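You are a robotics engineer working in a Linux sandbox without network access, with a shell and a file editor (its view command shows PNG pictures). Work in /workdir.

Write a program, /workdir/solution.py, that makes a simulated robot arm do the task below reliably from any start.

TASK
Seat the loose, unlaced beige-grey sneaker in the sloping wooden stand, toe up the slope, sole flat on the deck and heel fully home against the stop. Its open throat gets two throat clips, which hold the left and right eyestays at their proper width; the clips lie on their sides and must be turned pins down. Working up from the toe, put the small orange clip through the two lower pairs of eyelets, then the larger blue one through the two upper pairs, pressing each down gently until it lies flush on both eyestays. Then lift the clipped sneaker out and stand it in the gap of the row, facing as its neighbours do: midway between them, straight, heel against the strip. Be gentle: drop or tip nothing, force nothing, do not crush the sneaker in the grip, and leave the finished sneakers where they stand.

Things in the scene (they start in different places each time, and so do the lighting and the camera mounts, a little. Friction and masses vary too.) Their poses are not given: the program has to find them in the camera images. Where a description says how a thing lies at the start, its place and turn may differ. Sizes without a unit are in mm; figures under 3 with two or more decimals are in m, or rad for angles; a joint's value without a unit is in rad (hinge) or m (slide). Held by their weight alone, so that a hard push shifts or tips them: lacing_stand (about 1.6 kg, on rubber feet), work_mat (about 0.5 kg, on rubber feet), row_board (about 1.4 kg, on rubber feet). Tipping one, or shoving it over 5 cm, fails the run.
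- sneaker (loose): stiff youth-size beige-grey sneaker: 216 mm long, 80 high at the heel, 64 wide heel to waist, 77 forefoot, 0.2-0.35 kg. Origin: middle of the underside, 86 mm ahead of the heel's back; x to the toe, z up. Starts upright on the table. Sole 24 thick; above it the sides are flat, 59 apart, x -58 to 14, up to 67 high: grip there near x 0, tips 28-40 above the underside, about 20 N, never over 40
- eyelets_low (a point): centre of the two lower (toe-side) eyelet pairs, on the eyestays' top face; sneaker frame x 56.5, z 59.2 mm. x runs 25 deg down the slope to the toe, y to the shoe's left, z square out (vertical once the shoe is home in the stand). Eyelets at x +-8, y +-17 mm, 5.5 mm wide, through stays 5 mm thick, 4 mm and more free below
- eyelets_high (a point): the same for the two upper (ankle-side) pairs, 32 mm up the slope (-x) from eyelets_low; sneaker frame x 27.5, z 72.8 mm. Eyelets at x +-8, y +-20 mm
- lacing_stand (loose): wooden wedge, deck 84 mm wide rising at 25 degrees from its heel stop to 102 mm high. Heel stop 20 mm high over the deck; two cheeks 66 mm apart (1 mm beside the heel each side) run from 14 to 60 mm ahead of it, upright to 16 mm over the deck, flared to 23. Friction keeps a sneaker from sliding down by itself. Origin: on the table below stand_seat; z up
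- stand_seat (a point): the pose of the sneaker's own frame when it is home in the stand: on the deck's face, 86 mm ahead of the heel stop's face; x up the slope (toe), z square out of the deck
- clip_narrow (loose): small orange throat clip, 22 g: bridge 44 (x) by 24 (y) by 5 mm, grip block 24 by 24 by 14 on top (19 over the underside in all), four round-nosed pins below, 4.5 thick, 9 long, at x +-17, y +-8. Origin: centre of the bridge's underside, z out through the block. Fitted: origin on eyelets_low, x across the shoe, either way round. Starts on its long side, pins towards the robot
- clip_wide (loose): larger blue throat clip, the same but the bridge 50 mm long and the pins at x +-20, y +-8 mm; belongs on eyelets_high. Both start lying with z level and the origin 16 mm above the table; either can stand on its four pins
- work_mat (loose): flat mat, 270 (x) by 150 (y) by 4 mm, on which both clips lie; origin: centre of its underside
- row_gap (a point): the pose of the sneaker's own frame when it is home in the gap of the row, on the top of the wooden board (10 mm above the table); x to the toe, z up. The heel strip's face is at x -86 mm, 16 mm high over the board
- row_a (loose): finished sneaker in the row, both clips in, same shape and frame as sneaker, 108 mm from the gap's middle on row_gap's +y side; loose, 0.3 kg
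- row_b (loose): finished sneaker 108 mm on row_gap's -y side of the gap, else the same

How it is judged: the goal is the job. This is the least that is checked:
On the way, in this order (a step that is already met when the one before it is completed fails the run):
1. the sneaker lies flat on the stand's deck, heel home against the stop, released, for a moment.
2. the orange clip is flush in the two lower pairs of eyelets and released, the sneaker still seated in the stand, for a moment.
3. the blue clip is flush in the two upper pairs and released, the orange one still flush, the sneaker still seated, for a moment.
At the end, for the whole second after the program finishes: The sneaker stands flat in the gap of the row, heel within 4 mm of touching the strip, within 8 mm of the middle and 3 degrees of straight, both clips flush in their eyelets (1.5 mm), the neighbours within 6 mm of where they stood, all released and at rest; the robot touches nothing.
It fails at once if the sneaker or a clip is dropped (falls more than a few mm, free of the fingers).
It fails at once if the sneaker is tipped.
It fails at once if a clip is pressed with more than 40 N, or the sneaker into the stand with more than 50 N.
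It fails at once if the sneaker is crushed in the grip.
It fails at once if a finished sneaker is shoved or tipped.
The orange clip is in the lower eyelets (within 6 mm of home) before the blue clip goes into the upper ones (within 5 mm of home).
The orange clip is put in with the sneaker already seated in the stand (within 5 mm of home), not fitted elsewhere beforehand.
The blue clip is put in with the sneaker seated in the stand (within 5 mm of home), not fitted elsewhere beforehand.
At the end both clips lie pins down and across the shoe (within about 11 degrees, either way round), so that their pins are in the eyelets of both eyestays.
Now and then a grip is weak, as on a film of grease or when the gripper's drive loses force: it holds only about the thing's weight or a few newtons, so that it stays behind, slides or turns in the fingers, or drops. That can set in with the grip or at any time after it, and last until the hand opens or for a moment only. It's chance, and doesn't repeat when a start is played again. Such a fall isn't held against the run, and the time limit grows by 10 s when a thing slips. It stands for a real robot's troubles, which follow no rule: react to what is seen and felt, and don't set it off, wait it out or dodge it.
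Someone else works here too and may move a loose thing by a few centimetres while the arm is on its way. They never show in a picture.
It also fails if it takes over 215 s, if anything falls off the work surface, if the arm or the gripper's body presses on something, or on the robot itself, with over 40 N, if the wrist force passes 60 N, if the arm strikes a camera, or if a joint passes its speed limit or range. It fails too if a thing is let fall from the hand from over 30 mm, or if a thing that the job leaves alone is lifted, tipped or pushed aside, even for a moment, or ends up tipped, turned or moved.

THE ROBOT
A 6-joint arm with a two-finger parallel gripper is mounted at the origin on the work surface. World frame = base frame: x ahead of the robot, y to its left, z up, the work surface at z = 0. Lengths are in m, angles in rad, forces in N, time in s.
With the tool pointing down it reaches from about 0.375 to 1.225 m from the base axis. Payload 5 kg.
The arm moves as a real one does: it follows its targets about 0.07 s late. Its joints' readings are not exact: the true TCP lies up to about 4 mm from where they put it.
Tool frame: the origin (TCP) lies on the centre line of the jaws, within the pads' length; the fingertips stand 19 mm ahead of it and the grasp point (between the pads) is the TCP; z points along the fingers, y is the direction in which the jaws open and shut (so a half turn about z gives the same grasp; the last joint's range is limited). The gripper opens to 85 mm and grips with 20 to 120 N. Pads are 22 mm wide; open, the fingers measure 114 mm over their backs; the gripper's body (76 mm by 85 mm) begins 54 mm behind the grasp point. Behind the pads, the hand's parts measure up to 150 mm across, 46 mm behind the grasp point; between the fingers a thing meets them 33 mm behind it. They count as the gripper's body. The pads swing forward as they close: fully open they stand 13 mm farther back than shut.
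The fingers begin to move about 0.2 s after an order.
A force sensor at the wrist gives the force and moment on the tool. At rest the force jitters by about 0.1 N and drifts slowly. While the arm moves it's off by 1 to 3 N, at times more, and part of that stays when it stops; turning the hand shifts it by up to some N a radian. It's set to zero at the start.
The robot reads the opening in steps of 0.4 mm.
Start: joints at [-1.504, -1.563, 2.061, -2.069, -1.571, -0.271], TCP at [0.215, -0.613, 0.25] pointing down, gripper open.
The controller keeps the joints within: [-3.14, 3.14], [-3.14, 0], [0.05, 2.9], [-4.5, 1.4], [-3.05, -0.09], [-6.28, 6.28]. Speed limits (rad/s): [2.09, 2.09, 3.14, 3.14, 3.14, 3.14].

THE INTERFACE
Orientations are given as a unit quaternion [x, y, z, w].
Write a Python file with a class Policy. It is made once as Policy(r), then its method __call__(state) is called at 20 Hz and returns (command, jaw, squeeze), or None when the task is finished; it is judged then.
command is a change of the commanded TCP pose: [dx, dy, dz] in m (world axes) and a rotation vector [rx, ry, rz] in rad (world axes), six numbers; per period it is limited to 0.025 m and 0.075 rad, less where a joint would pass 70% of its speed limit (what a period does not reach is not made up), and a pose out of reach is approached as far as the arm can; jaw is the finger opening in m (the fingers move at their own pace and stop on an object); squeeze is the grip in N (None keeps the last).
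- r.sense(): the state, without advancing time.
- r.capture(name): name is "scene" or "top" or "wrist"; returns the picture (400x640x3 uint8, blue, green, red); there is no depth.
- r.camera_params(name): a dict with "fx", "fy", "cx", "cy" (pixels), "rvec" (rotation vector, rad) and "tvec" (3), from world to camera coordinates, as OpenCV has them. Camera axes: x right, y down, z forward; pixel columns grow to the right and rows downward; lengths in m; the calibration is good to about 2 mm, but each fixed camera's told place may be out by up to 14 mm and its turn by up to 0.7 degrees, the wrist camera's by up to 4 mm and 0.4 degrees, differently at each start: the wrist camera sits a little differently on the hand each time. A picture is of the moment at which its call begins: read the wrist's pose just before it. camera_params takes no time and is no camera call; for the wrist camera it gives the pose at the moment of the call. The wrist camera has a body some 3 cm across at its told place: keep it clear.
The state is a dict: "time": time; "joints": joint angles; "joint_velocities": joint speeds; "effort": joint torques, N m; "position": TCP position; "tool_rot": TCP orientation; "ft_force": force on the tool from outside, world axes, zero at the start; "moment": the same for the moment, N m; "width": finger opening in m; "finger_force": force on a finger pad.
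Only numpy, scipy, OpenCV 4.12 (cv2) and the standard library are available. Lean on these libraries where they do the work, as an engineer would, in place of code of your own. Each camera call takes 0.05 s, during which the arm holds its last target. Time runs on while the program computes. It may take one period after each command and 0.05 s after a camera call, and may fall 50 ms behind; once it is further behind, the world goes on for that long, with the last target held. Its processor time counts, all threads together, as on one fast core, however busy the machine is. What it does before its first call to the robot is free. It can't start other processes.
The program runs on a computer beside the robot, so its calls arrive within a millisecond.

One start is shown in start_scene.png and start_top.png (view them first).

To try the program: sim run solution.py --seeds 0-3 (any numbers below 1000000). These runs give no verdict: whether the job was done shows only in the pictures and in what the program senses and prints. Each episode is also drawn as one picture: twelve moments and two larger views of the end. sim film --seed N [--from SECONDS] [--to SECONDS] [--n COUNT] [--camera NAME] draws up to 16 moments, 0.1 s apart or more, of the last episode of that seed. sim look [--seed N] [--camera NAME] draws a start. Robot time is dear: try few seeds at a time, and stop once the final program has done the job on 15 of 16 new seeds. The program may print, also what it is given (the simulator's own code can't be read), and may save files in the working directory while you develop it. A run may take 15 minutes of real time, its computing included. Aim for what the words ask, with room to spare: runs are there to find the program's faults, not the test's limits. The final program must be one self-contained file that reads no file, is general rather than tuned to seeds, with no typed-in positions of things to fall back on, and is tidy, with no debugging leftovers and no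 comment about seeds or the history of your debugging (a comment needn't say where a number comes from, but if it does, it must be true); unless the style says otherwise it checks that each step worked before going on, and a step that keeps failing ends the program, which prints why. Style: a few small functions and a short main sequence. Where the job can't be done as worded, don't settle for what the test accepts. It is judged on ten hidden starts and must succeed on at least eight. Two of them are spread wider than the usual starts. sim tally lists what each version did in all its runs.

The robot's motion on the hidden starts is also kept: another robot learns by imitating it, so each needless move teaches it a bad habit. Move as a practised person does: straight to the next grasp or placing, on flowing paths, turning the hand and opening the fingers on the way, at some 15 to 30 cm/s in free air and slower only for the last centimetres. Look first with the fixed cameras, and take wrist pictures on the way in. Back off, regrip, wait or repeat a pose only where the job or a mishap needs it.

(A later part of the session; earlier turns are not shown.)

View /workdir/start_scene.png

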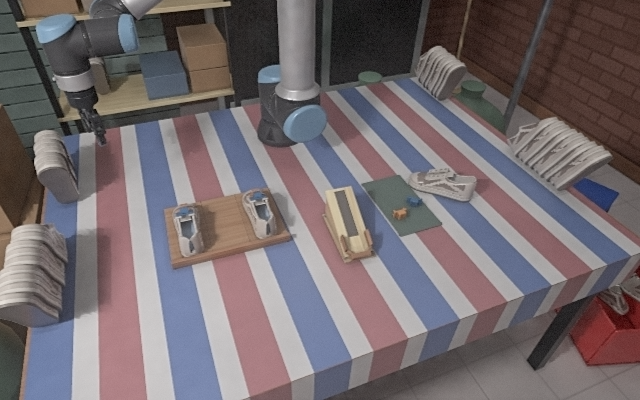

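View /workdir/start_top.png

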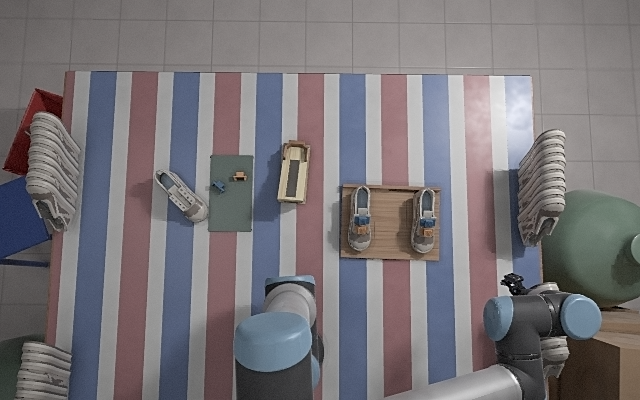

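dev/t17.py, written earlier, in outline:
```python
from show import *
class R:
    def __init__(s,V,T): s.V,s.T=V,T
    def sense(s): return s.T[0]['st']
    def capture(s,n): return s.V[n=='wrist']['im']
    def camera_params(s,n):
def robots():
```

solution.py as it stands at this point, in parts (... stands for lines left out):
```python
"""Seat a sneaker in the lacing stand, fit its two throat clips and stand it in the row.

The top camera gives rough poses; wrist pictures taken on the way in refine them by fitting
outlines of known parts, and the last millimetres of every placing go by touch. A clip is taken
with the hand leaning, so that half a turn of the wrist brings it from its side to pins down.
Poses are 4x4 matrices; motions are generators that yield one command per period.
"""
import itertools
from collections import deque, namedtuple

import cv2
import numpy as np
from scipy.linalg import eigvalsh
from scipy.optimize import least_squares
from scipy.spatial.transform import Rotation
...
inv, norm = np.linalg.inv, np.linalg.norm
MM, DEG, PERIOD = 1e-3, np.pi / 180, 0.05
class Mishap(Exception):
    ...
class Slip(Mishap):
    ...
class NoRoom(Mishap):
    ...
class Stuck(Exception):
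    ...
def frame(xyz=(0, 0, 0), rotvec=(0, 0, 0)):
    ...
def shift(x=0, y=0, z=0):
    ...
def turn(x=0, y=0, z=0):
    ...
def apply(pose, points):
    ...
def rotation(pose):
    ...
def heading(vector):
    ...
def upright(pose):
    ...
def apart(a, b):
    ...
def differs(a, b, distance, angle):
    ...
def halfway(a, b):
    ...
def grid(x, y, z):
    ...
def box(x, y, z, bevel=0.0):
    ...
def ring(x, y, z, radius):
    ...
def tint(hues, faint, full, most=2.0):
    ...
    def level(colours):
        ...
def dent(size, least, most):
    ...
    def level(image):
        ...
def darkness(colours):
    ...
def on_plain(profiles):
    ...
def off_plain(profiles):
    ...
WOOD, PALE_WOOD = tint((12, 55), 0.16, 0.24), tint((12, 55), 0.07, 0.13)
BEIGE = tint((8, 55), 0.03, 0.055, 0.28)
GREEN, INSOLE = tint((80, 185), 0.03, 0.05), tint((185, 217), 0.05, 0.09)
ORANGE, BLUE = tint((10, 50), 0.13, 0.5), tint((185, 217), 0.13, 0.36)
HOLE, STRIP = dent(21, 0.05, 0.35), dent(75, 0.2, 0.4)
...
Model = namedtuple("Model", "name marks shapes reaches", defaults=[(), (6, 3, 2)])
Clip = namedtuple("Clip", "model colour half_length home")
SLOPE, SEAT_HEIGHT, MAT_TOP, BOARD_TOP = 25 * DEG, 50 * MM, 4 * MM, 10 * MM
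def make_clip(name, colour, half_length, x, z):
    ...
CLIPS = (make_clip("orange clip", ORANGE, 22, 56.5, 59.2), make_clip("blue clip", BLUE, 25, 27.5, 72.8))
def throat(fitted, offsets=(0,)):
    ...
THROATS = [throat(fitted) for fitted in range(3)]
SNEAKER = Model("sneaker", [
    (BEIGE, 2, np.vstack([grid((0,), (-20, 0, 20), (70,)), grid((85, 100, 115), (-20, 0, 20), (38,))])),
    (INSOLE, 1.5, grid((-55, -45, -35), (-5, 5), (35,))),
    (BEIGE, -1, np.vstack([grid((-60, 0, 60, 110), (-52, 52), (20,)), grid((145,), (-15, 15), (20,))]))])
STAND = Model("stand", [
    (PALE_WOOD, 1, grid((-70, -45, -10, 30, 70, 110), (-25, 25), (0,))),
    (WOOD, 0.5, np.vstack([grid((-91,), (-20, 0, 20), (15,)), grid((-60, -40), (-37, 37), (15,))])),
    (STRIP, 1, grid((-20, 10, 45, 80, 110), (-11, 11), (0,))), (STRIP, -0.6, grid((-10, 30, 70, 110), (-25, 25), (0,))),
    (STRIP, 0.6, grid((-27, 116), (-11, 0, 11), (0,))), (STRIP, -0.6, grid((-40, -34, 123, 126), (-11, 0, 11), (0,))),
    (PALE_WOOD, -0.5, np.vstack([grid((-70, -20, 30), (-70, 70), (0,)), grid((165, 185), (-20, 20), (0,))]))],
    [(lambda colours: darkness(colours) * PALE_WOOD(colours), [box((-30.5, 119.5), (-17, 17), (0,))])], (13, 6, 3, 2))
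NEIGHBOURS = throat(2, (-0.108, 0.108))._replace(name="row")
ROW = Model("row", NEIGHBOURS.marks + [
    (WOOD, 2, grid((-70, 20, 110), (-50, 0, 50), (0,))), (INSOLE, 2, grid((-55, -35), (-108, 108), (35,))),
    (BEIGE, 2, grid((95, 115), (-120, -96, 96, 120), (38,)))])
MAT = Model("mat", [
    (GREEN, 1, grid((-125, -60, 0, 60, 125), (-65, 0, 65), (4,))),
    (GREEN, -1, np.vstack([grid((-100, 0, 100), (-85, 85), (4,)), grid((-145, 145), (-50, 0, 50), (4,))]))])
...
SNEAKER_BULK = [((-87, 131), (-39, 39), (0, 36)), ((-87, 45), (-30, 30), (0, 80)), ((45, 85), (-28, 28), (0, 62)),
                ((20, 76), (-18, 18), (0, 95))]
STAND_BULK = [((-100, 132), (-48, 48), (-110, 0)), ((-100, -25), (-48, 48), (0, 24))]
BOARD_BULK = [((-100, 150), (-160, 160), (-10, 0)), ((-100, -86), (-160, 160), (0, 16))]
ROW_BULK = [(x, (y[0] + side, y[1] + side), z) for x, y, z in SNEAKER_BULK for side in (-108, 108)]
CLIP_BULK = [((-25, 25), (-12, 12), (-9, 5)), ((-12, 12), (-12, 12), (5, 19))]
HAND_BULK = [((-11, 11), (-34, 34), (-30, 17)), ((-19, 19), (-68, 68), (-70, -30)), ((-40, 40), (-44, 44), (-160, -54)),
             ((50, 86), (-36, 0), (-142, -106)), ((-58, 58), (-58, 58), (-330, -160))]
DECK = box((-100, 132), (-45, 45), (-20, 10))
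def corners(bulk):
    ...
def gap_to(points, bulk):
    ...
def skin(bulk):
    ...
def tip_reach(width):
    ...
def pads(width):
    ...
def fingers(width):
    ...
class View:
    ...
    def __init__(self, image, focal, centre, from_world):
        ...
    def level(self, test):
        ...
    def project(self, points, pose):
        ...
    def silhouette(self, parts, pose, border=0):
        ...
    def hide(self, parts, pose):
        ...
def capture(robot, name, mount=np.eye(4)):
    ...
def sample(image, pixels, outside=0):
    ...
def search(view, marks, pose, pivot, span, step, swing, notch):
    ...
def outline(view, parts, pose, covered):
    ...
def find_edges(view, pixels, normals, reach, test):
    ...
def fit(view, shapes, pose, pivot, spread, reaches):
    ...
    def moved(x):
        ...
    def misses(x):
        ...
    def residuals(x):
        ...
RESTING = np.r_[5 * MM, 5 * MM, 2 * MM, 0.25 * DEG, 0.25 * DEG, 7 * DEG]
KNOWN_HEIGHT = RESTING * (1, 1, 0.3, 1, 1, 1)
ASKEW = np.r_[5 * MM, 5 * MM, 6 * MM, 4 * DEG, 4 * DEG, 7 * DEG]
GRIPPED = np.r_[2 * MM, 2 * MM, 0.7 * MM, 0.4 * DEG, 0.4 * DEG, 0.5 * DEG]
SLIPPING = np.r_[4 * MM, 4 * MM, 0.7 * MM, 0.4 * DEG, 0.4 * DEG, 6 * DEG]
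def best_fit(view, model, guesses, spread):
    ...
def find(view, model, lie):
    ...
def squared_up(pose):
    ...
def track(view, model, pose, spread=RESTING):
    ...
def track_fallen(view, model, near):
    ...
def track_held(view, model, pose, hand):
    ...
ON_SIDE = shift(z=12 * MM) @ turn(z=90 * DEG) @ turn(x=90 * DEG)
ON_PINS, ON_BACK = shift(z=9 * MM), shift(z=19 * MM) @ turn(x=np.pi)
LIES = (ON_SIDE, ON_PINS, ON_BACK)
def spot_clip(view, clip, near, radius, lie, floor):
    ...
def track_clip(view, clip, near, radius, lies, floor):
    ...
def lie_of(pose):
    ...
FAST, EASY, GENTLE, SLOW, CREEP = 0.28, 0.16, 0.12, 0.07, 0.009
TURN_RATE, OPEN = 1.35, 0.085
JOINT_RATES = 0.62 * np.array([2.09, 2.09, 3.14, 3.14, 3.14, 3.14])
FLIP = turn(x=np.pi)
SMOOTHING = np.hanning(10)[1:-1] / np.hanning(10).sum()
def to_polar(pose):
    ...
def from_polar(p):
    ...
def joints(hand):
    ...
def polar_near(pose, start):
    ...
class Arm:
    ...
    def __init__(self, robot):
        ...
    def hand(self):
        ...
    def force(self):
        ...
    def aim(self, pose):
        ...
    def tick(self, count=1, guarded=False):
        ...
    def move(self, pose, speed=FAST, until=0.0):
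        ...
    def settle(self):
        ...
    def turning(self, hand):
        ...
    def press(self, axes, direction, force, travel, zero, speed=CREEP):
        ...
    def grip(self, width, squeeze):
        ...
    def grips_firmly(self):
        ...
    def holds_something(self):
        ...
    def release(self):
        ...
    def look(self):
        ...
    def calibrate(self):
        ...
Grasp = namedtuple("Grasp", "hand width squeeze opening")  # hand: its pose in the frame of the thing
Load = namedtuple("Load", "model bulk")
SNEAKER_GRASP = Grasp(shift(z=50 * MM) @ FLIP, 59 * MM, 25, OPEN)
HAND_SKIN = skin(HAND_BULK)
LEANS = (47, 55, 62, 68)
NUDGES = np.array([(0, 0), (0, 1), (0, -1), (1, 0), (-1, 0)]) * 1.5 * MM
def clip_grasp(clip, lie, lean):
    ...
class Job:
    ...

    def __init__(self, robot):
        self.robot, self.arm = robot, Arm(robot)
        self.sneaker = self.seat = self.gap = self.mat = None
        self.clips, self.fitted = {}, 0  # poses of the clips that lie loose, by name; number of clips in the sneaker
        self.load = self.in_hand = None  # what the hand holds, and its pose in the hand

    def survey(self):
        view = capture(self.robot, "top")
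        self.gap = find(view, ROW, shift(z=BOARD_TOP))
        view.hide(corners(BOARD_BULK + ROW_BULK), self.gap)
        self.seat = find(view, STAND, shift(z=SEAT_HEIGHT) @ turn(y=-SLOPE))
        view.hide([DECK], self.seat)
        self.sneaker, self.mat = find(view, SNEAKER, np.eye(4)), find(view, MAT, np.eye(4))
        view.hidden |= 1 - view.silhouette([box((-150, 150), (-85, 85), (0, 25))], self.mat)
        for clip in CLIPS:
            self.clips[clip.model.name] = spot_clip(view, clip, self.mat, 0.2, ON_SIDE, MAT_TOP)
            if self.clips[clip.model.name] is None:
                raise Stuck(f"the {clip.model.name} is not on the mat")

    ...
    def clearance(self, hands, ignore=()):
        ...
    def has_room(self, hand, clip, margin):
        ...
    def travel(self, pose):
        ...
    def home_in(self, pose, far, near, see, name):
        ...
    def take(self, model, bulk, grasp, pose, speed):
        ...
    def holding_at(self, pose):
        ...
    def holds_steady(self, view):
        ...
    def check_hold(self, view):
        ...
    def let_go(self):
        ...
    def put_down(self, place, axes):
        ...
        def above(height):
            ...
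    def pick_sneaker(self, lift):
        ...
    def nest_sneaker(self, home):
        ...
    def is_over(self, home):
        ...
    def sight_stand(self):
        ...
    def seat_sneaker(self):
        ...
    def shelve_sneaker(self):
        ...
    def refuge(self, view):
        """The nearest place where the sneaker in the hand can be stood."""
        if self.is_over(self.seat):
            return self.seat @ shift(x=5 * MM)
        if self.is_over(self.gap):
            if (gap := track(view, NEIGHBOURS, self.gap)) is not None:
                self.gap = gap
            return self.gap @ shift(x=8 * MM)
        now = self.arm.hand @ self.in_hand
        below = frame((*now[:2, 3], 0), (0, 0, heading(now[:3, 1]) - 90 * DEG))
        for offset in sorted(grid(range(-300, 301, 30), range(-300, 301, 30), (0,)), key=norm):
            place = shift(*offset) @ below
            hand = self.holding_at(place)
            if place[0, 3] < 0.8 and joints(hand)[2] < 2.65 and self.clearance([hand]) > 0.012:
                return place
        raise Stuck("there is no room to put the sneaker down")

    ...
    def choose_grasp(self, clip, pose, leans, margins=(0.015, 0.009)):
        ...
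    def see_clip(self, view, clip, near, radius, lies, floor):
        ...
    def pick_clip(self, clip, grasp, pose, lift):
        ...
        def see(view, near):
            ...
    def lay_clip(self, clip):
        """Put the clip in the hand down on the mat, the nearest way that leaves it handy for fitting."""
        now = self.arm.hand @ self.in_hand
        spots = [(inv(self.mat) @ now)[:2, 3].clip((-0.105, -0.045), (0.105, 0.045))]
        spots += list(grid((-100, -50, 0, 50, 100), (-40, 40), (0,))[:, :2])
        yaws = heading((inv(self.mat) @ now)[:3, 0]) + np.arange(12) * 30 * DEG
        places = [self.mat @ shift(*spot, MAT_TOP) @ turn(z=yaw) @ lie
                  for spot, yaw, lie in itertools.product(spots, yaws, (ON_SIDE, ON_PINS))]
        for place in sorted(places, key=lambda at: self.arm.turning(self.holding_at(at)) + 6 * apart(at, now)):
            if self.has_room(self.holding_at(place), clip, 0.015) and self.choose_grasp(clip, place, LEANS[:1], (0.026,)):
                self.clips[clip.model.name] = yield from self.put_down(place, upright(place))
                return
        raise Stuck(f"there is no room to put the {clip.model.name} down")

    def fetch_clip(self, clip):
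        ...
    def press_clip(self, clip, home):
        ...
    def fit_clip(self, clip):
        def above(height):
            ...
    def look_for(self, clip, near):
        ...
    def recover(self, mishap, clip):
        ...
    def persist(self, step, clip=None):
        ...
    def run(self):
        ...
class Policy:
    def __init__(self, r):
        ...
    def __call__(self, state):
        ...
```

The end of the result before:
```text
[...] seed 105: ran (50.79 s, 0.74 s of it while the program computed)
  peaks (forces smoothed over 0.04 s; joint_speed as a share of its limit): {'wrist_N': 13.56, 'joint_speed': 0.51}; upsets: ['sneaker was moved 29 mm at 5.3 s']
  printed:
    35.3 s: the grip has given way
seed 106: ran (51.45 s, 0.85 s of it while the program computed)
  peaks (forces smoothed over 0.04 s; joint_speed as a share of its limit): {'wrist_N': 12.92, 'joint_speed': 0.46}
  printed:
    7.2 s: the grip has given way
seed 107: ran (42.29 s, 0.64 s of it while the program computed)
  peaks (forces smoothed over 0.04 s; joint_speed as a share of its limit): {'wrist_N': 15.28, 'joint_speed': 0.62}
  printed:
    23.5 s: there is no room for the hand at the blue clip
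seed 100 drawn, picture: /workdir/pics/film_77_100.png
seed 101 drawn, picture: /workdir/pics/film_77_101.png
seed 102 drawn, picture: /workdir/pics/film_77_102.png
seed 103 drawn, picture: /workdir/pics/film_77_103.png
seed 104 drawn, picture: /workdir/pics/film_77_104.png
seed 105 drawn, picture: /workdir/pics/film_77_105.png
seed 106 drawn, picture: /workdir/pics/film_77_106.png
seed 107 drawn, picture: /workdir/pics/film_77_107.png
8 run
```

```bash
cd /workdir && sim run solution.py --seeds 108-115 | grep -v drawn; cat > dev/ends.py <<'E'
import cv2,glob,sys,os,numpy as np
ims=[]
for s in range(int(sys.argv[1]),int(sys.argv[2])+1):
    f=max(glob.glob('/workdir/pics/film_*_%d.png'%s),key=os.path.getmtime);im=cv2.imread(f)[675:]
    im=np.hstack([im[:,:600],cv2.resize(im[100:325,830:1110],(400,450*400//560+0))[:0].reshape(0,400,3) if 0 else cv2.resize(im[60:340,780:1130],(562,450))[:,81:481]]);cv2.putText(im,str(s),(500,440),0,1,(0,255,255),2);ims.append(im)
cv2.imwrite('/workdir/pics/'+sys.argv[3],np.vstack([np.hstack(ims[i:i+2]) for i in range(0,len(ims),2)]))
E
python3 dev/ends.py 100 107 e1.png; python3 dev/ends.py 108 115 e2.png
```

View /workdir/pics/e1.png

View /workdir/pics/e2.png

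```text
seed 108: ran (43.7 s, 0.65 s of it while the program computed)
  peaks (forces smoothed over 0.04 s; joint_speed as a share of its limit): {'wrist_N': 14.17, 'joint_speed': 0.47}; upsets: ['sneaker was moved 27 mm at 4.7 s']
seed 109: ran (41.83 s, 0.62 s of it while the program computed)
  peaks (forces smoothed over 0.04 s; joint_speed as a share of its limit): {'wrist_N': 15.91, 'joint_speed': 0.44}
seed 110: ran (45.88 s, 0.62 s of it while the program computed)
  peaks (forces smoothed over 0.04 s; joint_speed as a share of its limit): {'wrist_N': 17.93, 'joint_speed': 0.51}
seed 111: ran (52.08 s, 0.73 s of it while the program computed)
  peaks (forces smoothed over 0.04 s; joint_speed as a share of its limit): {'wrist_N': 15.26, 'joint_speed': 0.49}
  printed:
    16.2 s: the grip has given way
seed 112: ran (46.08 s, 0.73 s of it while the program computed)
  peaks (forces smoothed over 0.04 s; joint_speed as a share of its limit): {'wrist_N': 12.67, 'joint_speed': 0.62}
  printed:
    25.8 s: the grip has given way
seed 113: ran (45.79 s, 0.84 s of it while the program computed)
  peaks (forces smoothed over 0.04 s; joint_speed as a share of its limit): {'wrist_N': 13.52, 'joint_speed': 0.45}
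  printed:
    5.4 s: the sneaker is not where it was
seed 114: ran (50.93 s, 0.72 s of it while the program computed)
  peaks (forces smoothed over 0.04 s; joint_speed as a share of its limit): {'wrist_N': 12.9, 'joint_speed': 0.56}
  printed:
    16.9 s: the grip has given way
seed 115: ran (57.01 s, 1.11 s of it while the program computed)
  peaks (forces smoothed over 0.04 s; joint_speed as a share of its limit): {'wrist_N': 16.73, 'joint_speed': 0.58}
  printed:
    8.0 s: the sneaker has slipped in the fingers
    16.4 s: the sneaker has slipped in the fingers
8 run
```

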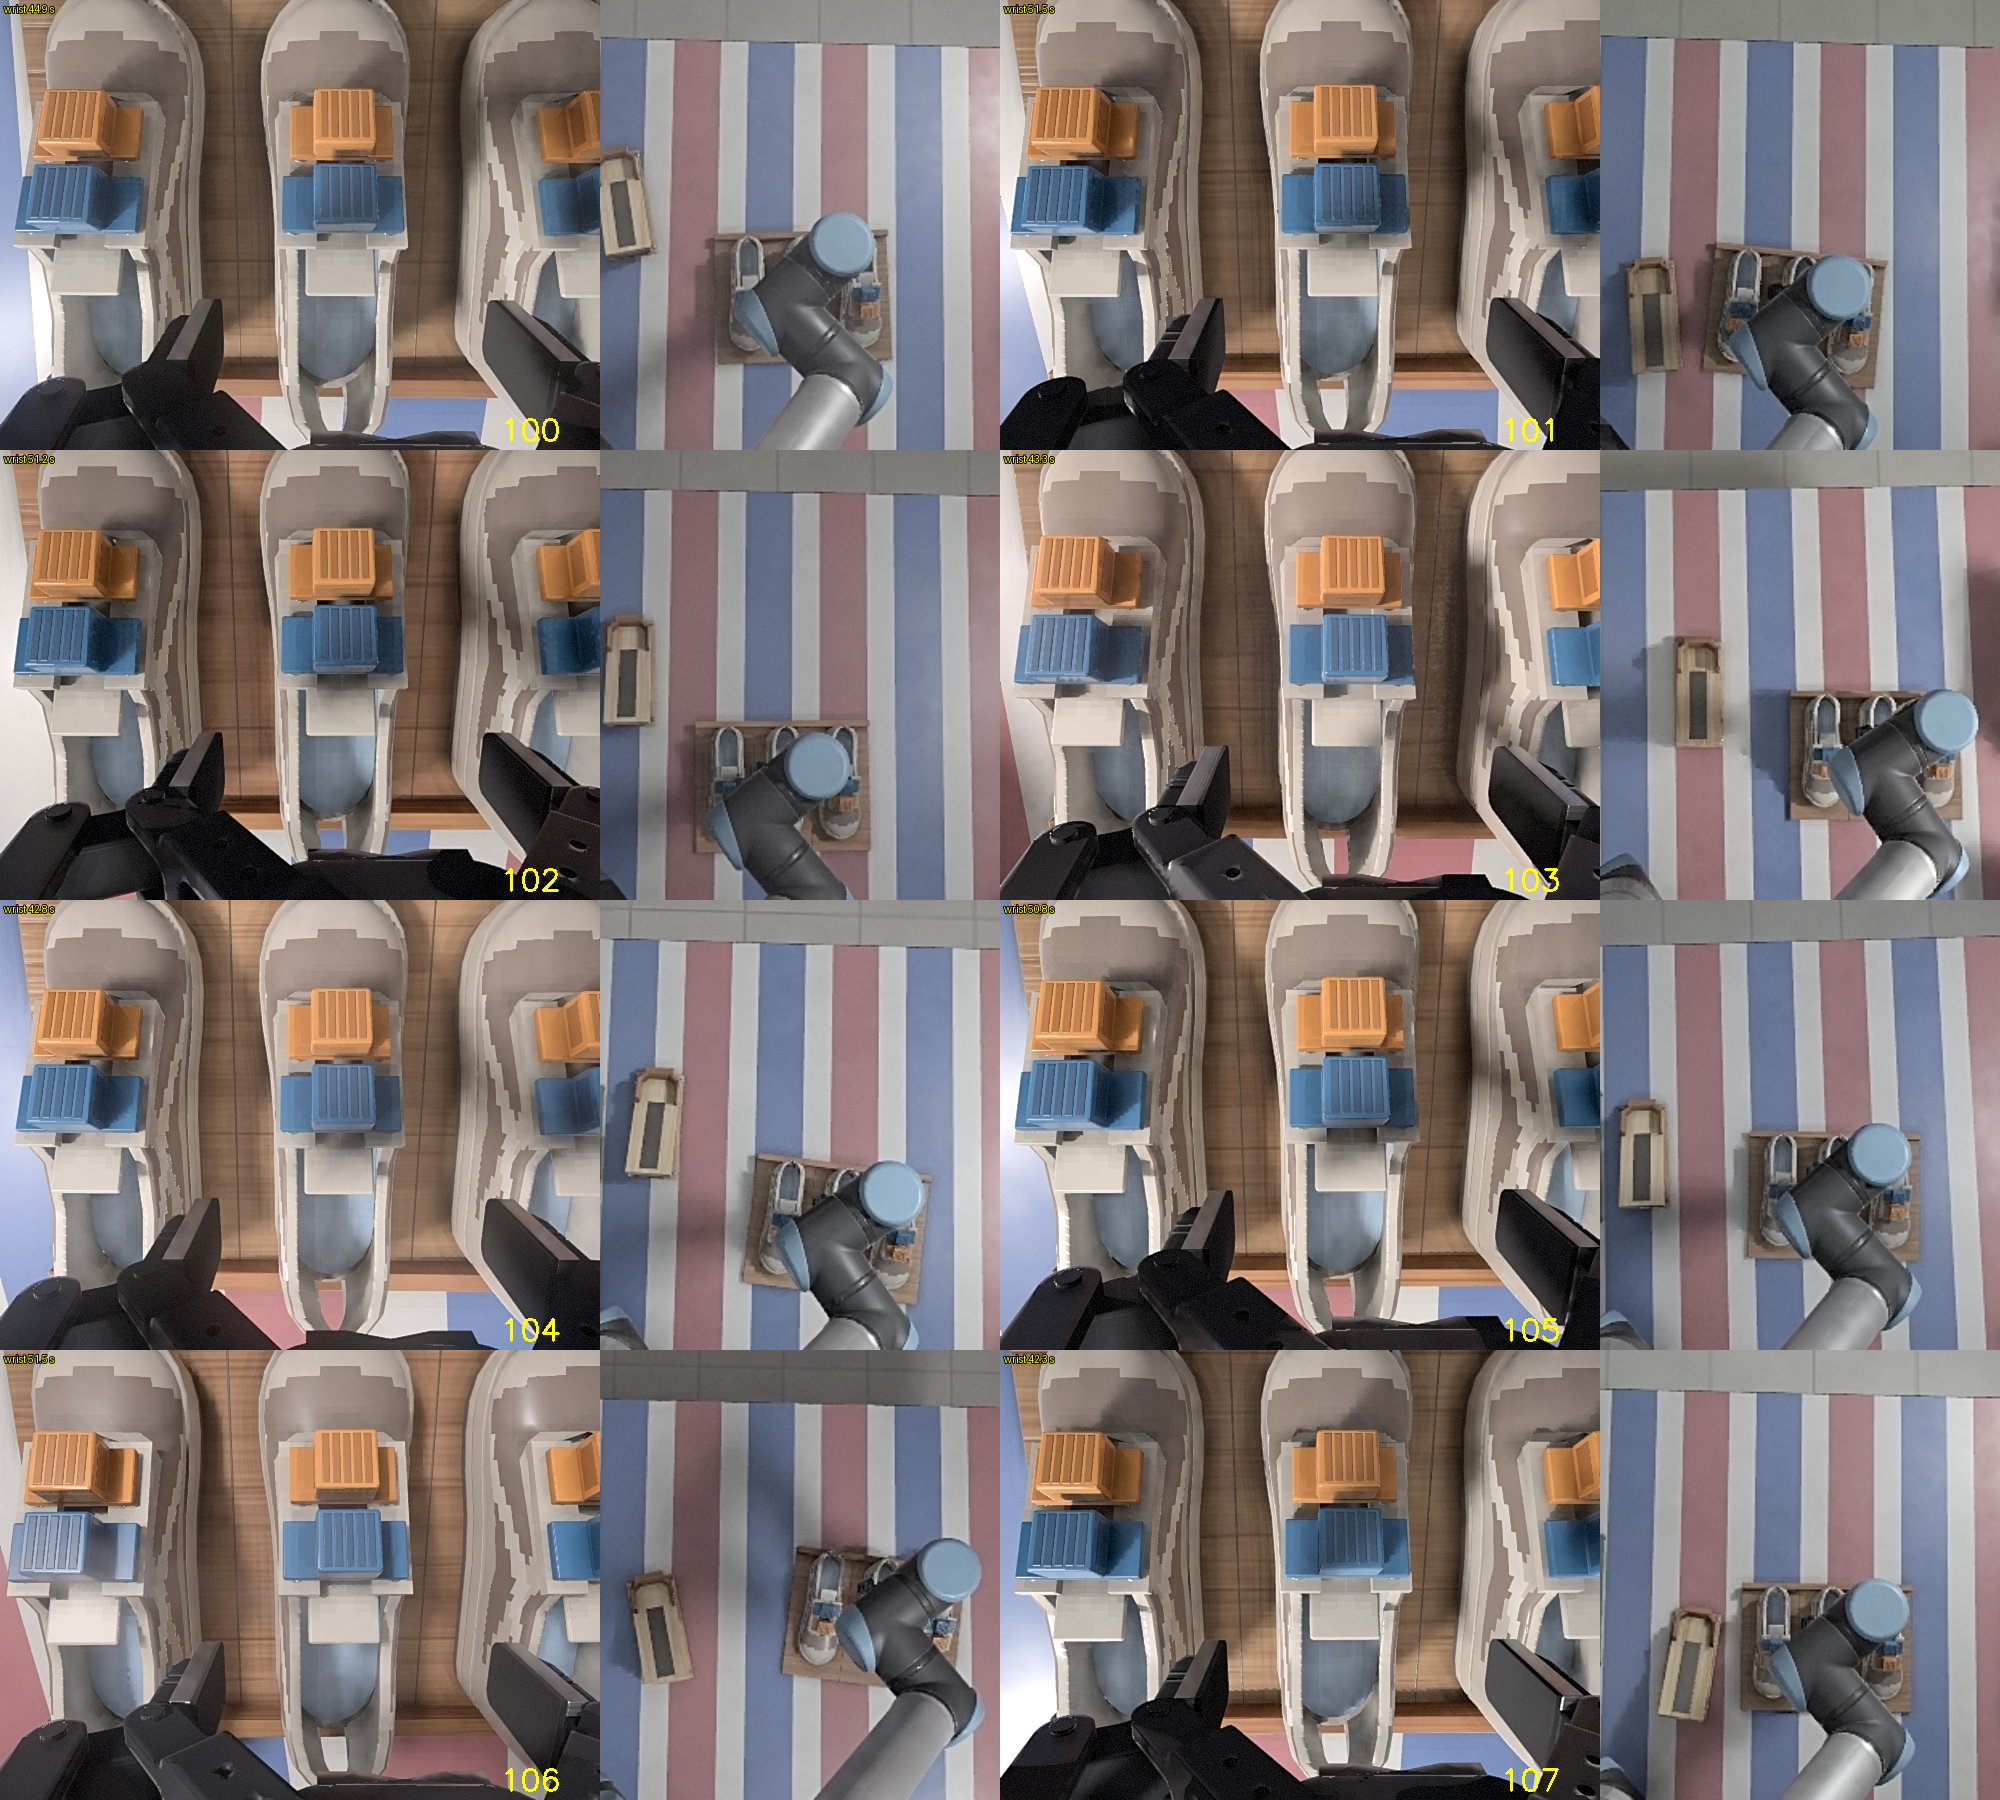

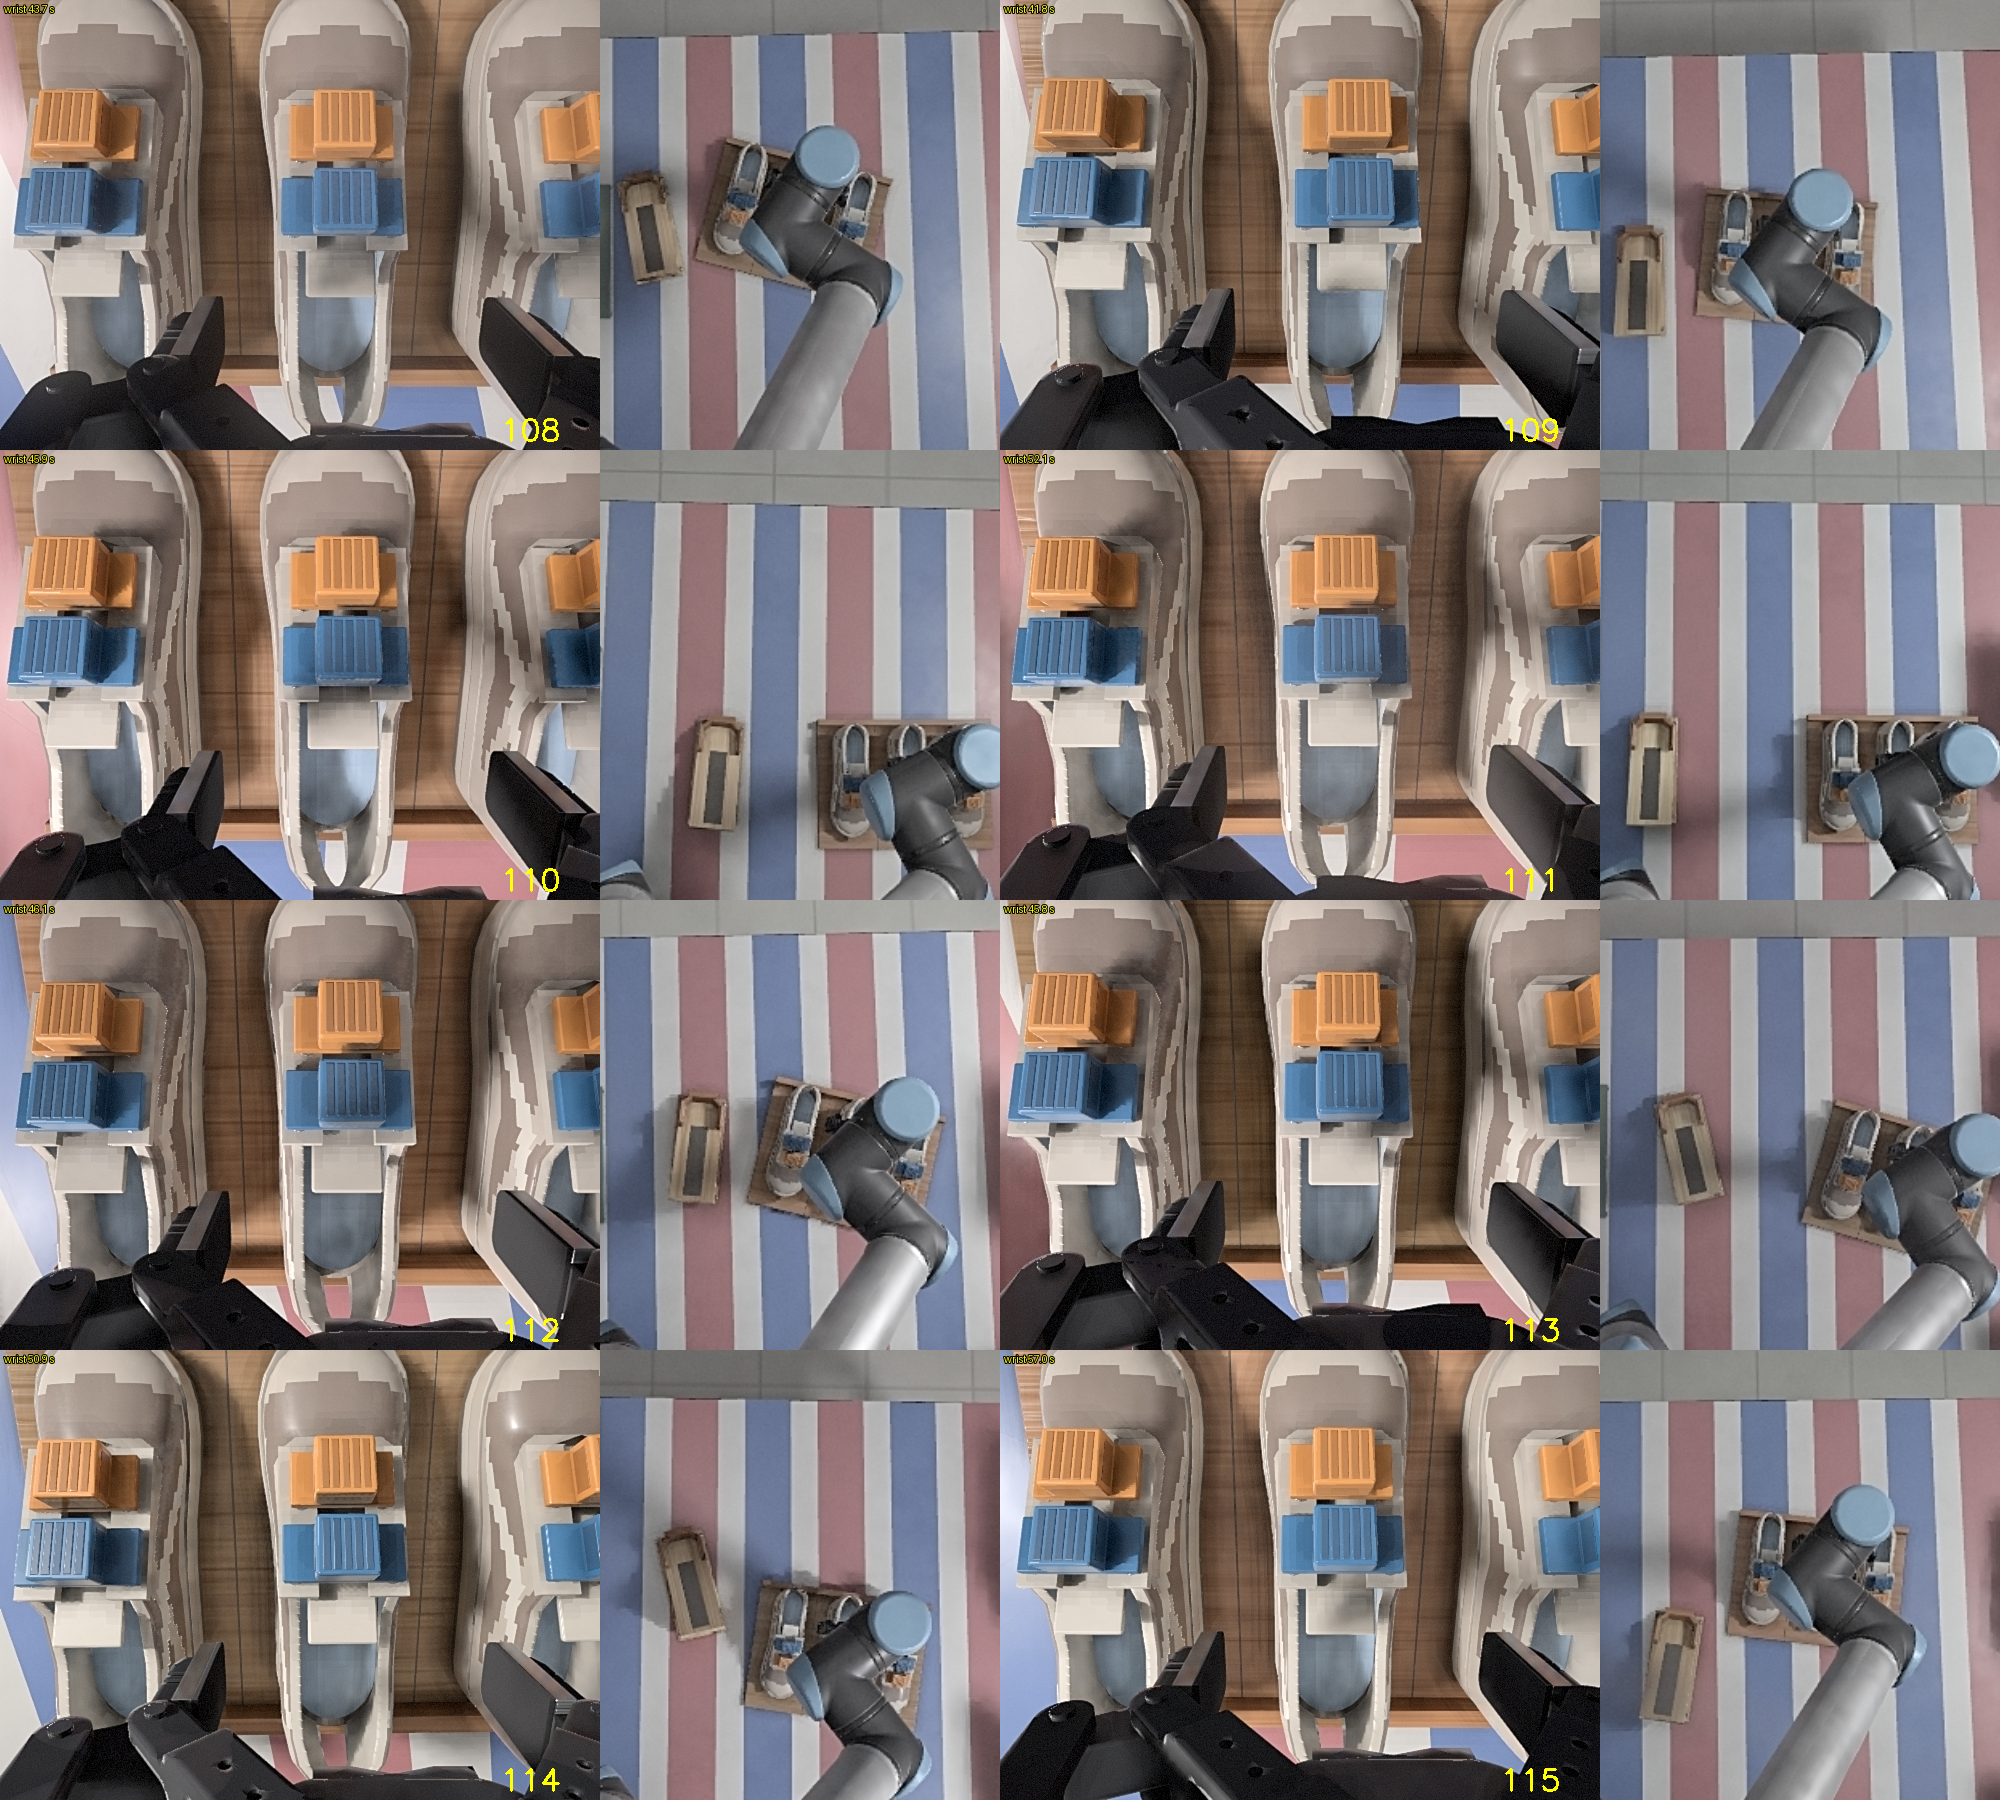

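```bash
cd /workdir && sim tally | tail -8; sim film --seed 113 --from 3.8 --to 9.5 --n 12 --camera wrist
```

```text
version 13, dev/dbg.py: 8 runs, on seeds 10-17; peak wrist force 24 N, highest fall 3 mm, largest shift of a thing to be left alone 0 mm
version 14, dev/dbg.py: 8 runs, on seeds 11,17-23; peak wrist force 14 N, highest fall 1 mm, largest shift of a thing to be left alone 0 mm
version 15, dev/dbg.py: 2 runs, on seeds 19,23; peak wrist force 13 N, highest fall 80 mm, largest shift of a thing to be left alone 0 mm
version 16, dev/dbg.py: 2 runs, on seeds 11,13; peak wrist force 13 N, highest fall 4 mm, largest shift of a thing to be left alone 0 mm
version 17, dev/dbg.py: 2 runs, on seeds 8-9; peak wrist force 13 N, highest fall 40 mm, largest shift of a thing to be left alone 0 mm
version 18, dev/dbg.py: 8 runs, on seeds 24-31; peak wrist force 24 N, highest fall 1 mm, largest shift of a thing to be left alone 0 mm
version 19, dev/dbg.py: 4 runs, on seeds 14,26-27,32; peak wrist force 14 N, highest fall 1 mm, largest shift of a thing to be left alone 0 mm
version 20, solution.py as it stands: 16 runs, on seeds 100-115; peak wrist force 18 N, highest fall 1 mm, largest shift of a thing to be left alone 0 mm
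picture: /workdir/pics/part_1_113.png
```

View /workdir/pics/part_1_113.png

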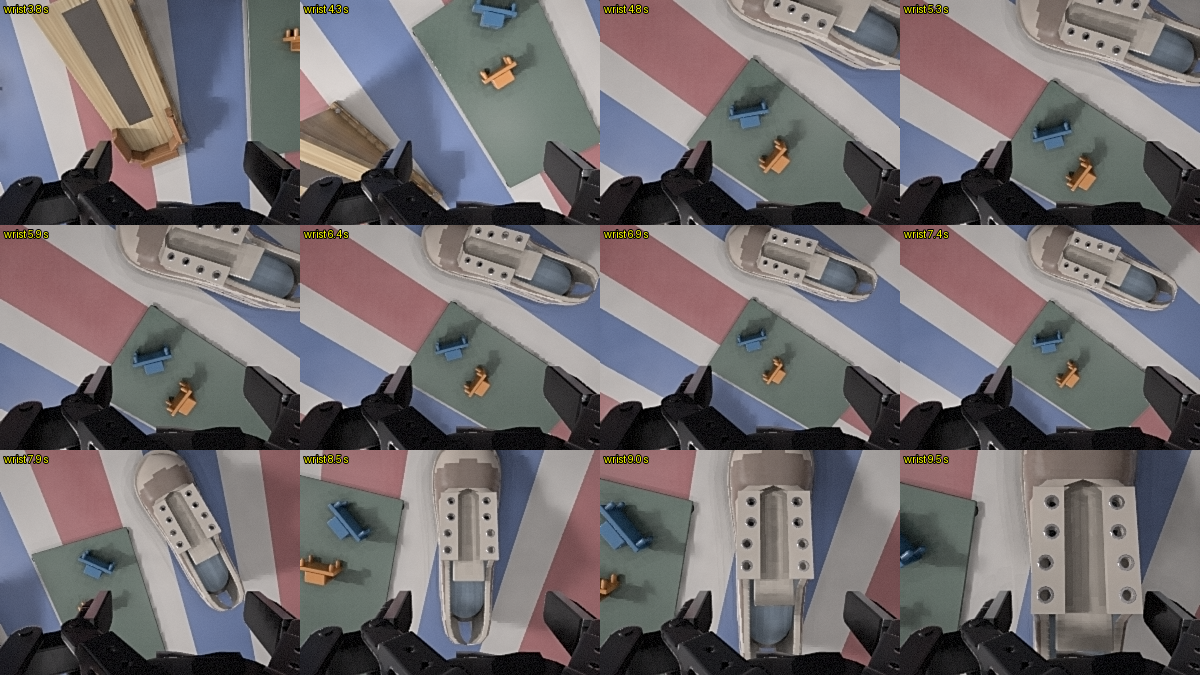

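```bash
cd /workdir && sim look --seed 113 --camera top; cd dev; cat > t21.py <<'E'
from t17 import *
def two(v):
    m=shift(.58);p,s=search(v,SNEAKER.marks,m,m,(.33,.73),.01,np.pi,10*DEG);return p,s
def test(s,r):
    v=capture(r,'top');gap=find(v,ROW,shift(z=BOARD_TOP));v.hide(corners(BOARD_BULK+ROW_BULK),gap);seat=find(v,STAND,shift(z=SEAT_HEIGHT)@turn(y=-SLOPE));v.hide([DECK],seat)
    p,a=two(v);mat=find(v,MAT,np.eye(4));v.hide([box((-135,135),(-75,75),(0,4))],mat);q,b=two(v)
    print(s,p[:2,3]/MM,'%.0f %.2f'%(heading(p[:3,0])/DEG,a),'| mat hidden',q[:2,3]/MM,'%.0f %.2f'%(heading(q[:3,0])/DEG,b),'DIFF' if differs(p,q,.008,.1) else '')
rs=list(robots())
for s,r in rs: test(s,r)
f=max(glob.glob('/workdir/pics/*113*top*')+glob.glob('/workdir/pics/look*113*'),key=__import__('os').path.getmtime);im=cv2.imread(f);print(f,im.shape)
r=rs[0][1];r.V[0]['im']=cv2.resize(im,(640,400),interpolation=cv2.INTER_AREA);test('113',r)
E
python3 t21.py
```

```text
picture: /workdir/pics/look_5.png
14 [436.7 470. ] -140 0.96 | mat hidden [436.7 470. ] -140 0.96 
15 [503.3 400. ] 180 0.80 | mat hidden [503.3 400. ] 180 0.80 
16 [483.3 440. ] 7 0.96 | mat hidden [483.3 440. ] 7 0.96 
17 [393.3 396.7] -153 0.88 | mat hidden [393.3 396.7] -153 0.88 
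18 [560.  416.7] 173 0.86 | mat hidden [560.  416.7] 173 0.86 
19 [470. 510.] -30 0.75 | mat hidden [470. 510.] -30 0.75 
20 [506.7 400. ] -137 0.98 | mat hidden [506.7 400. ] -137 0.98 
21 [553.3 420. ] 163 0.84 | mat hidden [553.3 420. ] 163 0.84 
22 [496.7 433.3] -147 0.92 | mat hidden [496.7 433.3] -147 0.92 
23 [513.3 486.7] 150 0.92 | mat hidden [513.3 486.7] 150 0.92 
24 [336.7 386.7] 43 0.83 | mat hidden [336.7 386.7] 43 0.83 
25 [423.3 486.7] -77 0.73 | mat hidden [423.3 486.7] -77 0.73 
26 [406.7 403.3] -147 0.97 | mat hidden [406.7 403.3] -147 0.97 
27 [516.7 390. ] -143 0.98 | mat hidden [516.7 400. ] -140 0.94 DIFF
28 [386.7 460. ] 10 0.88 | mat hidden [386.7 460. ] 10 0.88 
29 [483.3 383.3] -147 0.93 | mat hidden [483.3 383.3] -147 0.91 
30 [380.  473.3] -130 0.86 | mat hidden [380.  473.3] -130 0.86 
31 [473.3 446.7] 43 0.88 | mat hidden [473.3 446.7] 43 0.88 
32 [496.7 420. ] -143 0.96 | mat hidden [496.7 426.7] -143 0.94 
.pkl [393.3 486.7] -90 0.97 | mat hidden [393.3 486.7] -90 0.97 
.pkl [533.3 386.7] -157 0.83 | mat hidden [533.3 386.7] -157 0.83 
.pkl [483.3 510. ] -47 0.95 | mat hidden [483.3 510. ] -47 0.95 
.pkl [513.3 386.7] -153 0.98 | mat hidden [513.3 386.7] -153 0.98 
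.pkl [540.  436.7] -157 0.92 | mat hidden [540.  436.7] -157 0.92 
.pkl [460.  476.7] -87 0.99 | mat hidden [460.  476.7] -87 0.99 
.pkl [520.  403.3] -133 0.97 | mat hidden [520.  406.7] -137 0.97 
.pkl [473.3 513.3] -140 0.89 | mat hidden [473.3 513.3] -140 0.89 
.pkl [510.  416.7] -127 0.90 | mat hidden [510.  416.7] -127 0.90 
.pkl [536.7 393.3] -147 0.91 | mat hidden [536.7 393.3] -147 0.90 
.pkl [480.  486.7] 170 0.92 | mat hidden [480.  486.7] 170 0.92 
.pkl [380. 410.] 103 0.86 | mat hidden [380. 410.] 103 0.86 
.pkl [390.  486.7] -0 0.95 | mat hidden [390.  486.7] -0 0.95 
.pkl [553.3 496.7] -67 0.90 | mat hidden [553.3 496.7] -67 0.90 
Traceback (most recent call last):
  File "/workdir/dev/t21.py", line 10, in <module>
    f=max(glob.glob('/workdir/pics/*113*top*')+glob.glob('/workdir/pics/look*113*'),key=__import__('os').path.getmtime);im=cv2.imread(f);print(f,im.shape)
ValueError: max() iterable argument is empty
```

```bash
cd /workdir/dev; cat > t22.py <<'E'
from t17 import *
def two(v,marks):
    m=shift(.58);return search(v,marks,m,m,(.33,.73),.01,np.pi,10*DEG)
rs=[x for x in robots() if x[0].isdigit()]
im=cv2.imread('/workdir/pics/look_5.png');print(im.shape)
for k in (0,1,2,3):
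  r=rs[k][1];r.V[0]['im']=cv2.resize(im,(640,400),interpolation=cv2.INTER_AREA)
  v=capture(r,'top');gap=find(v,ROW,shift(z=BOARD_TOP));v.hide(corners(BOARD_BULK+ROW_BULK),gap);seat=find(v,STAND,shift(z=SEAT_HEIGHT)@turn(y=-SLOPE));v.hide([DECK],seat)
  p,a=two(v,SNEAKER.marks);L=[cv2.cvtColor(np.uint8(v.level(t)*255),8) for t in (BEIGE,INSOLE)];mat=find(v,MAT,np.eye(4));v.hide([box((-135,135),(-75,75),(0,4))],mat);q,b=two(v,SNEAKER.marks)
  print(p[:2,3]/MM,'%.0f %.2f'%(heading(p[:3,0])/DEG,a),'| mat hidden',q[:2,3]/MM,'%.0f %.2f'%(heading(q[:3,0])/DEG,b))
c=v.project(np.zeros((1,3)),q)[0]
tile([cv2.resize(crop(x,c,150,130),None,fx=4,fy=4,interpolation=cv2.INTER_NEAREST) for x in [r.V[0]['im']]+L],3)
E
python3 t22.py
```

View /workdir/pics/z.png

```text
(400, 640, 3)
[446.7 296.7] 127 0.81 | mat hidden [466.7 396.7] -157 0.79
[453.3 273.3] 117 0.83 | mat hidden [476.7 383.3] -160 0.82
[436.7 266.7] 117 0.82 | mat hidden [470.  383.3] -160 0.79
[406.7 270. ] 117 0.82 | mat hidden [430. 380.] -157 0.81
```

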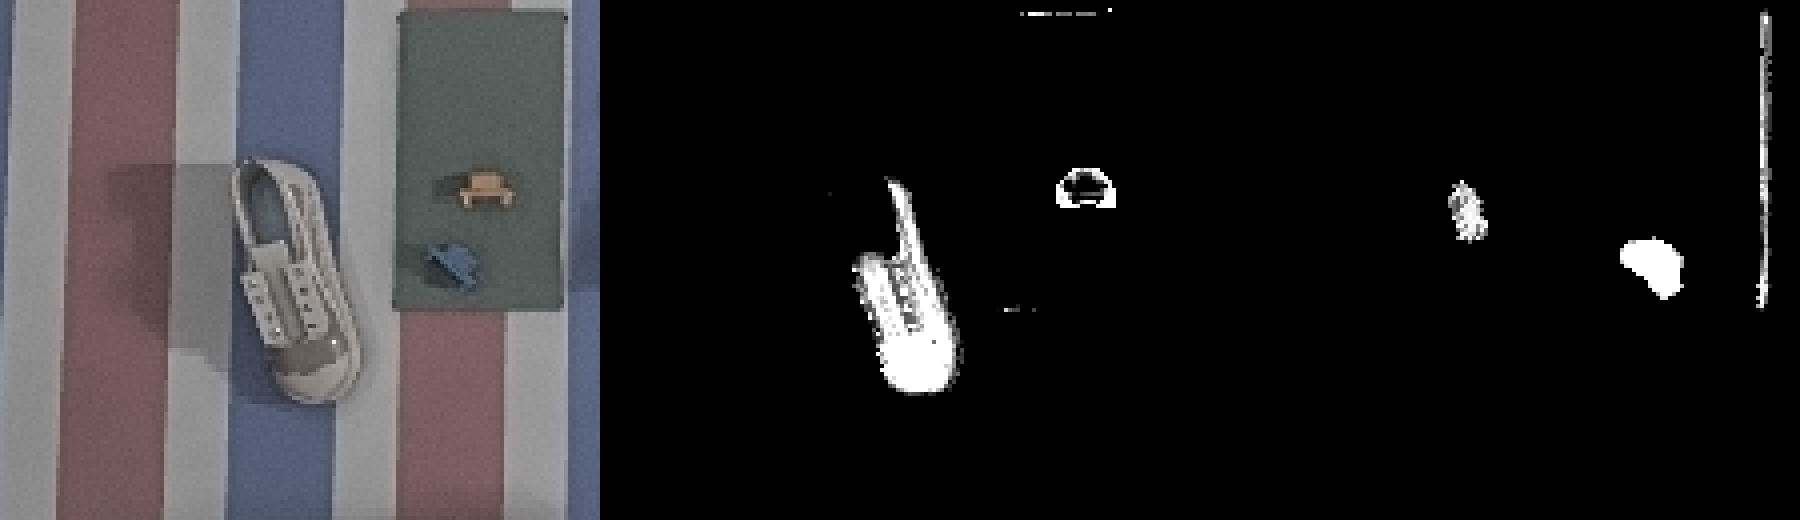

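```bash
cd /workdir && cp solution.py dev/v20.py && python3 - <<'E'
s=open('solution.py').read()
def rep(a,b,n=1):
    global s
    assert s.count(a)==n,(a,s.count(a))
    s=s.replace(a,b)
rep('''    def survey(self):
        view''','''    def survey(self):
        """Find everything in the top camera's picture, masking each thing so that it isn't taken for the next."""
        view''')
rep('''        self.sneaker, self.mat = find(view, SNEAKER, np.eye(4)), find(view, MAT, np.eye(4))
        view.hidden |= 1 - view.silhouette([box((-150, 150), (-85, 85), (0, 25))], self.mat)
        for clip in CLIPS:
            self.clips[clip.model.name] = spot_clip(view, clip, self.mat, 0.2, ON_SIDE, MAT_TOP)
            if self.clips[clip.model.name] is None:
                raise Stuck(f"the {clip.model.name} is not on the mat")
''','''        self.mat, on_mat = find(view, MAT, np.eye(4)), copy.copy(view)
        on_mat.hidden = view.hidden | 1 - view.silhouette([box((-150, 150), (-85, 85), (0, 25))], self.mat)
        for clip in CLIPS:
            pose = self.clips[clip.model.name] = spot_clip(on_mat, clip, self.mat, 0.2, ON_SIDE, MAT_TOP)
            if pose is None:
                raise Stuck(f"the {clip.model.name} is not on the mat")
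            view.hide(corners(CLIP_BULK), pose)
        self.sneaker = find(view, SNEAKER, np.eye(4))
''')
rep("view.hidden | 1 - view.silhouette([box((-150, 150), (-85, 85), (0, 25))], self.mat)","view.hidden | (1 - view.silhouette([box((-150, 150), (-85, 85), (0, 25))], self.mat))")
rep("import itertools\n","import copy\nimport itertools\n")
rep('''            if self.has_room(self.holding_at(place), clip, 0.015) and self.choose_grasp(clip, place, LEANS[:1], (0.026,)):
''','''            hand = self.holding_at(place)
            if self.has_room(hand, clip, 0.015) and self.choose_grasp(clip, place, LEANS[:1], (0.026,)):
''')
open('solution.py','w').write(s)
E
python3 -m pyflakes solution.py; awk 'length>120' solution.py; cd dev; python3 - <<'E'
from t17 import *
import v20
rs=list(robots());n=0
for s,r in rs:
    a,b=Job(r),v20.Job(r);a.survey();b.survey();n+=1
    d=max([apart(a.sneaker,b.sneaker),apart(a.mat,b.mat)]+[apart(a.clips[k],b.clips[k]) for k in a.clips])
    if d>1e-6: print(s,d)
print(n,'starts compared')
r=rs[0][1];r.V[0]['im']=cv2.imread('/workdir/pics/look_5.png');a=Job(r);a.survey();print('113',a.sneaker[:2,3]/MM,heading(a.sneaker[:3,0])/DEG)
E
cd ..; sim run solution.py --seeds 200-207 | grep -v drawn
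```

```text
33 starts compared
113 [466.7 396.7] -156.66666666666669
seed 200: ran (43.3 s, 0.65 s of it while the program computed)
  peaks (forces smoothed over 0.04 s; joint_speed as a share of its limit): {'wrist_N': 15.14, 'joint_speed': 0.51}
seed 201: ran (49.1 s, 0.65 s of it while the program computed)
  peaks (forces smoothed over 0.04 s; joint_speed as a share of its limit): {'wrist_N': 14.6, 'joint_speed': 0.47}
seed 202: ran (70.13 s, 1.02 s of it while the program computed)
  peaks (forces smoothed over 0.04 s; joint_speed as a share of its limit): {'wrist_N': 14.57, 'joint_speed': 0.61}
  printed:
    19.5 s: the heel is not home
    56.5 s: the grip has given way
seed 203: ran (53.43 s, 0.83 s of it while the program computed)
  peaks (forces smoothed over 0.04 s; joint_speed as a share of its limit): {'wrist_N': 11.81, 'joint_speed': 0.57}; upsets: ['lacing_stand was moved 23 mm at 9.3 s']
  printed:
    16.2 s: the grip has given way
    29.5 s: the grip has given way
seed 204: ran (46.47 s, 0.77 s of it while the program computed)
  peaks (forces smoothed over 0.04 s; joint_speed as a share of its limit): {'wrist_N': 11.77, 'joint_speed': 0.58}
  printed:
    25.5 s: the grip has given way
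seed 205: ran (72.69 s, 1.79 s of it while the program computed)
  peaks (forces smoothed over 0.04 s; joint_speed as a share of its limit): {'wrist_N': 59.74, 'joint_speed': 0.54}; upsets: ['sneaker was moved 21 mm at 5.4 s']
  printed:
    27.0 s: the blue clip has slipped in the fingers
    28.6 s: the hand has run into something
    39.1 s: the sneaker has slipped in the fingers
    46.0 s: the sneaker has slipped in the fingers
    51.7 s: the sneaker is not where it was
    56.8 s: the sneaker has slipped in the fingers
    64.0 s: the sneaker has slipped in the fingers
    71.0 s: the fingers closed to 65 mm instead of 59
    Giving up: a step keeps failing: the fingers closed to 65 mm instead of 59
seed 206: ran (61.98 s, 0.93 s of it while the program computed)
  peaks (forces smoothed over 0.04 s; joint_speed as a share of its limit): {'wrist_N': 33.02, 'joint_speed': 0.46}; upsets: ['sneaker was moved 22 mm at 5.2 s']
  printed:
    26.2 s: the grip has given way
    48.2 s: the sneaker does not stand where it should
    54.3 s: the hand has run into something
    55.2 s: the sneaker has slipped in the fingers
    56.6 s: the row is not where it was
    58.5 s: the row is not where it was
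    60.3 s: the row is not where it was
    Giving up: a step keeps failing: the row is not where it was
seed 207: ran (44.07 s, 0.82 s of it while the program computed)
  peaks (forces smoothed over 0.04 s; joint_speed as a share of its limit): {'wrist_N': 13.62, 'joint_speed': 0.62}; upsets: ['lacing_stand was moved 16 mm at 3.2 s']
  printed:
    9.1 s: the stand is not where it was
8 run
```

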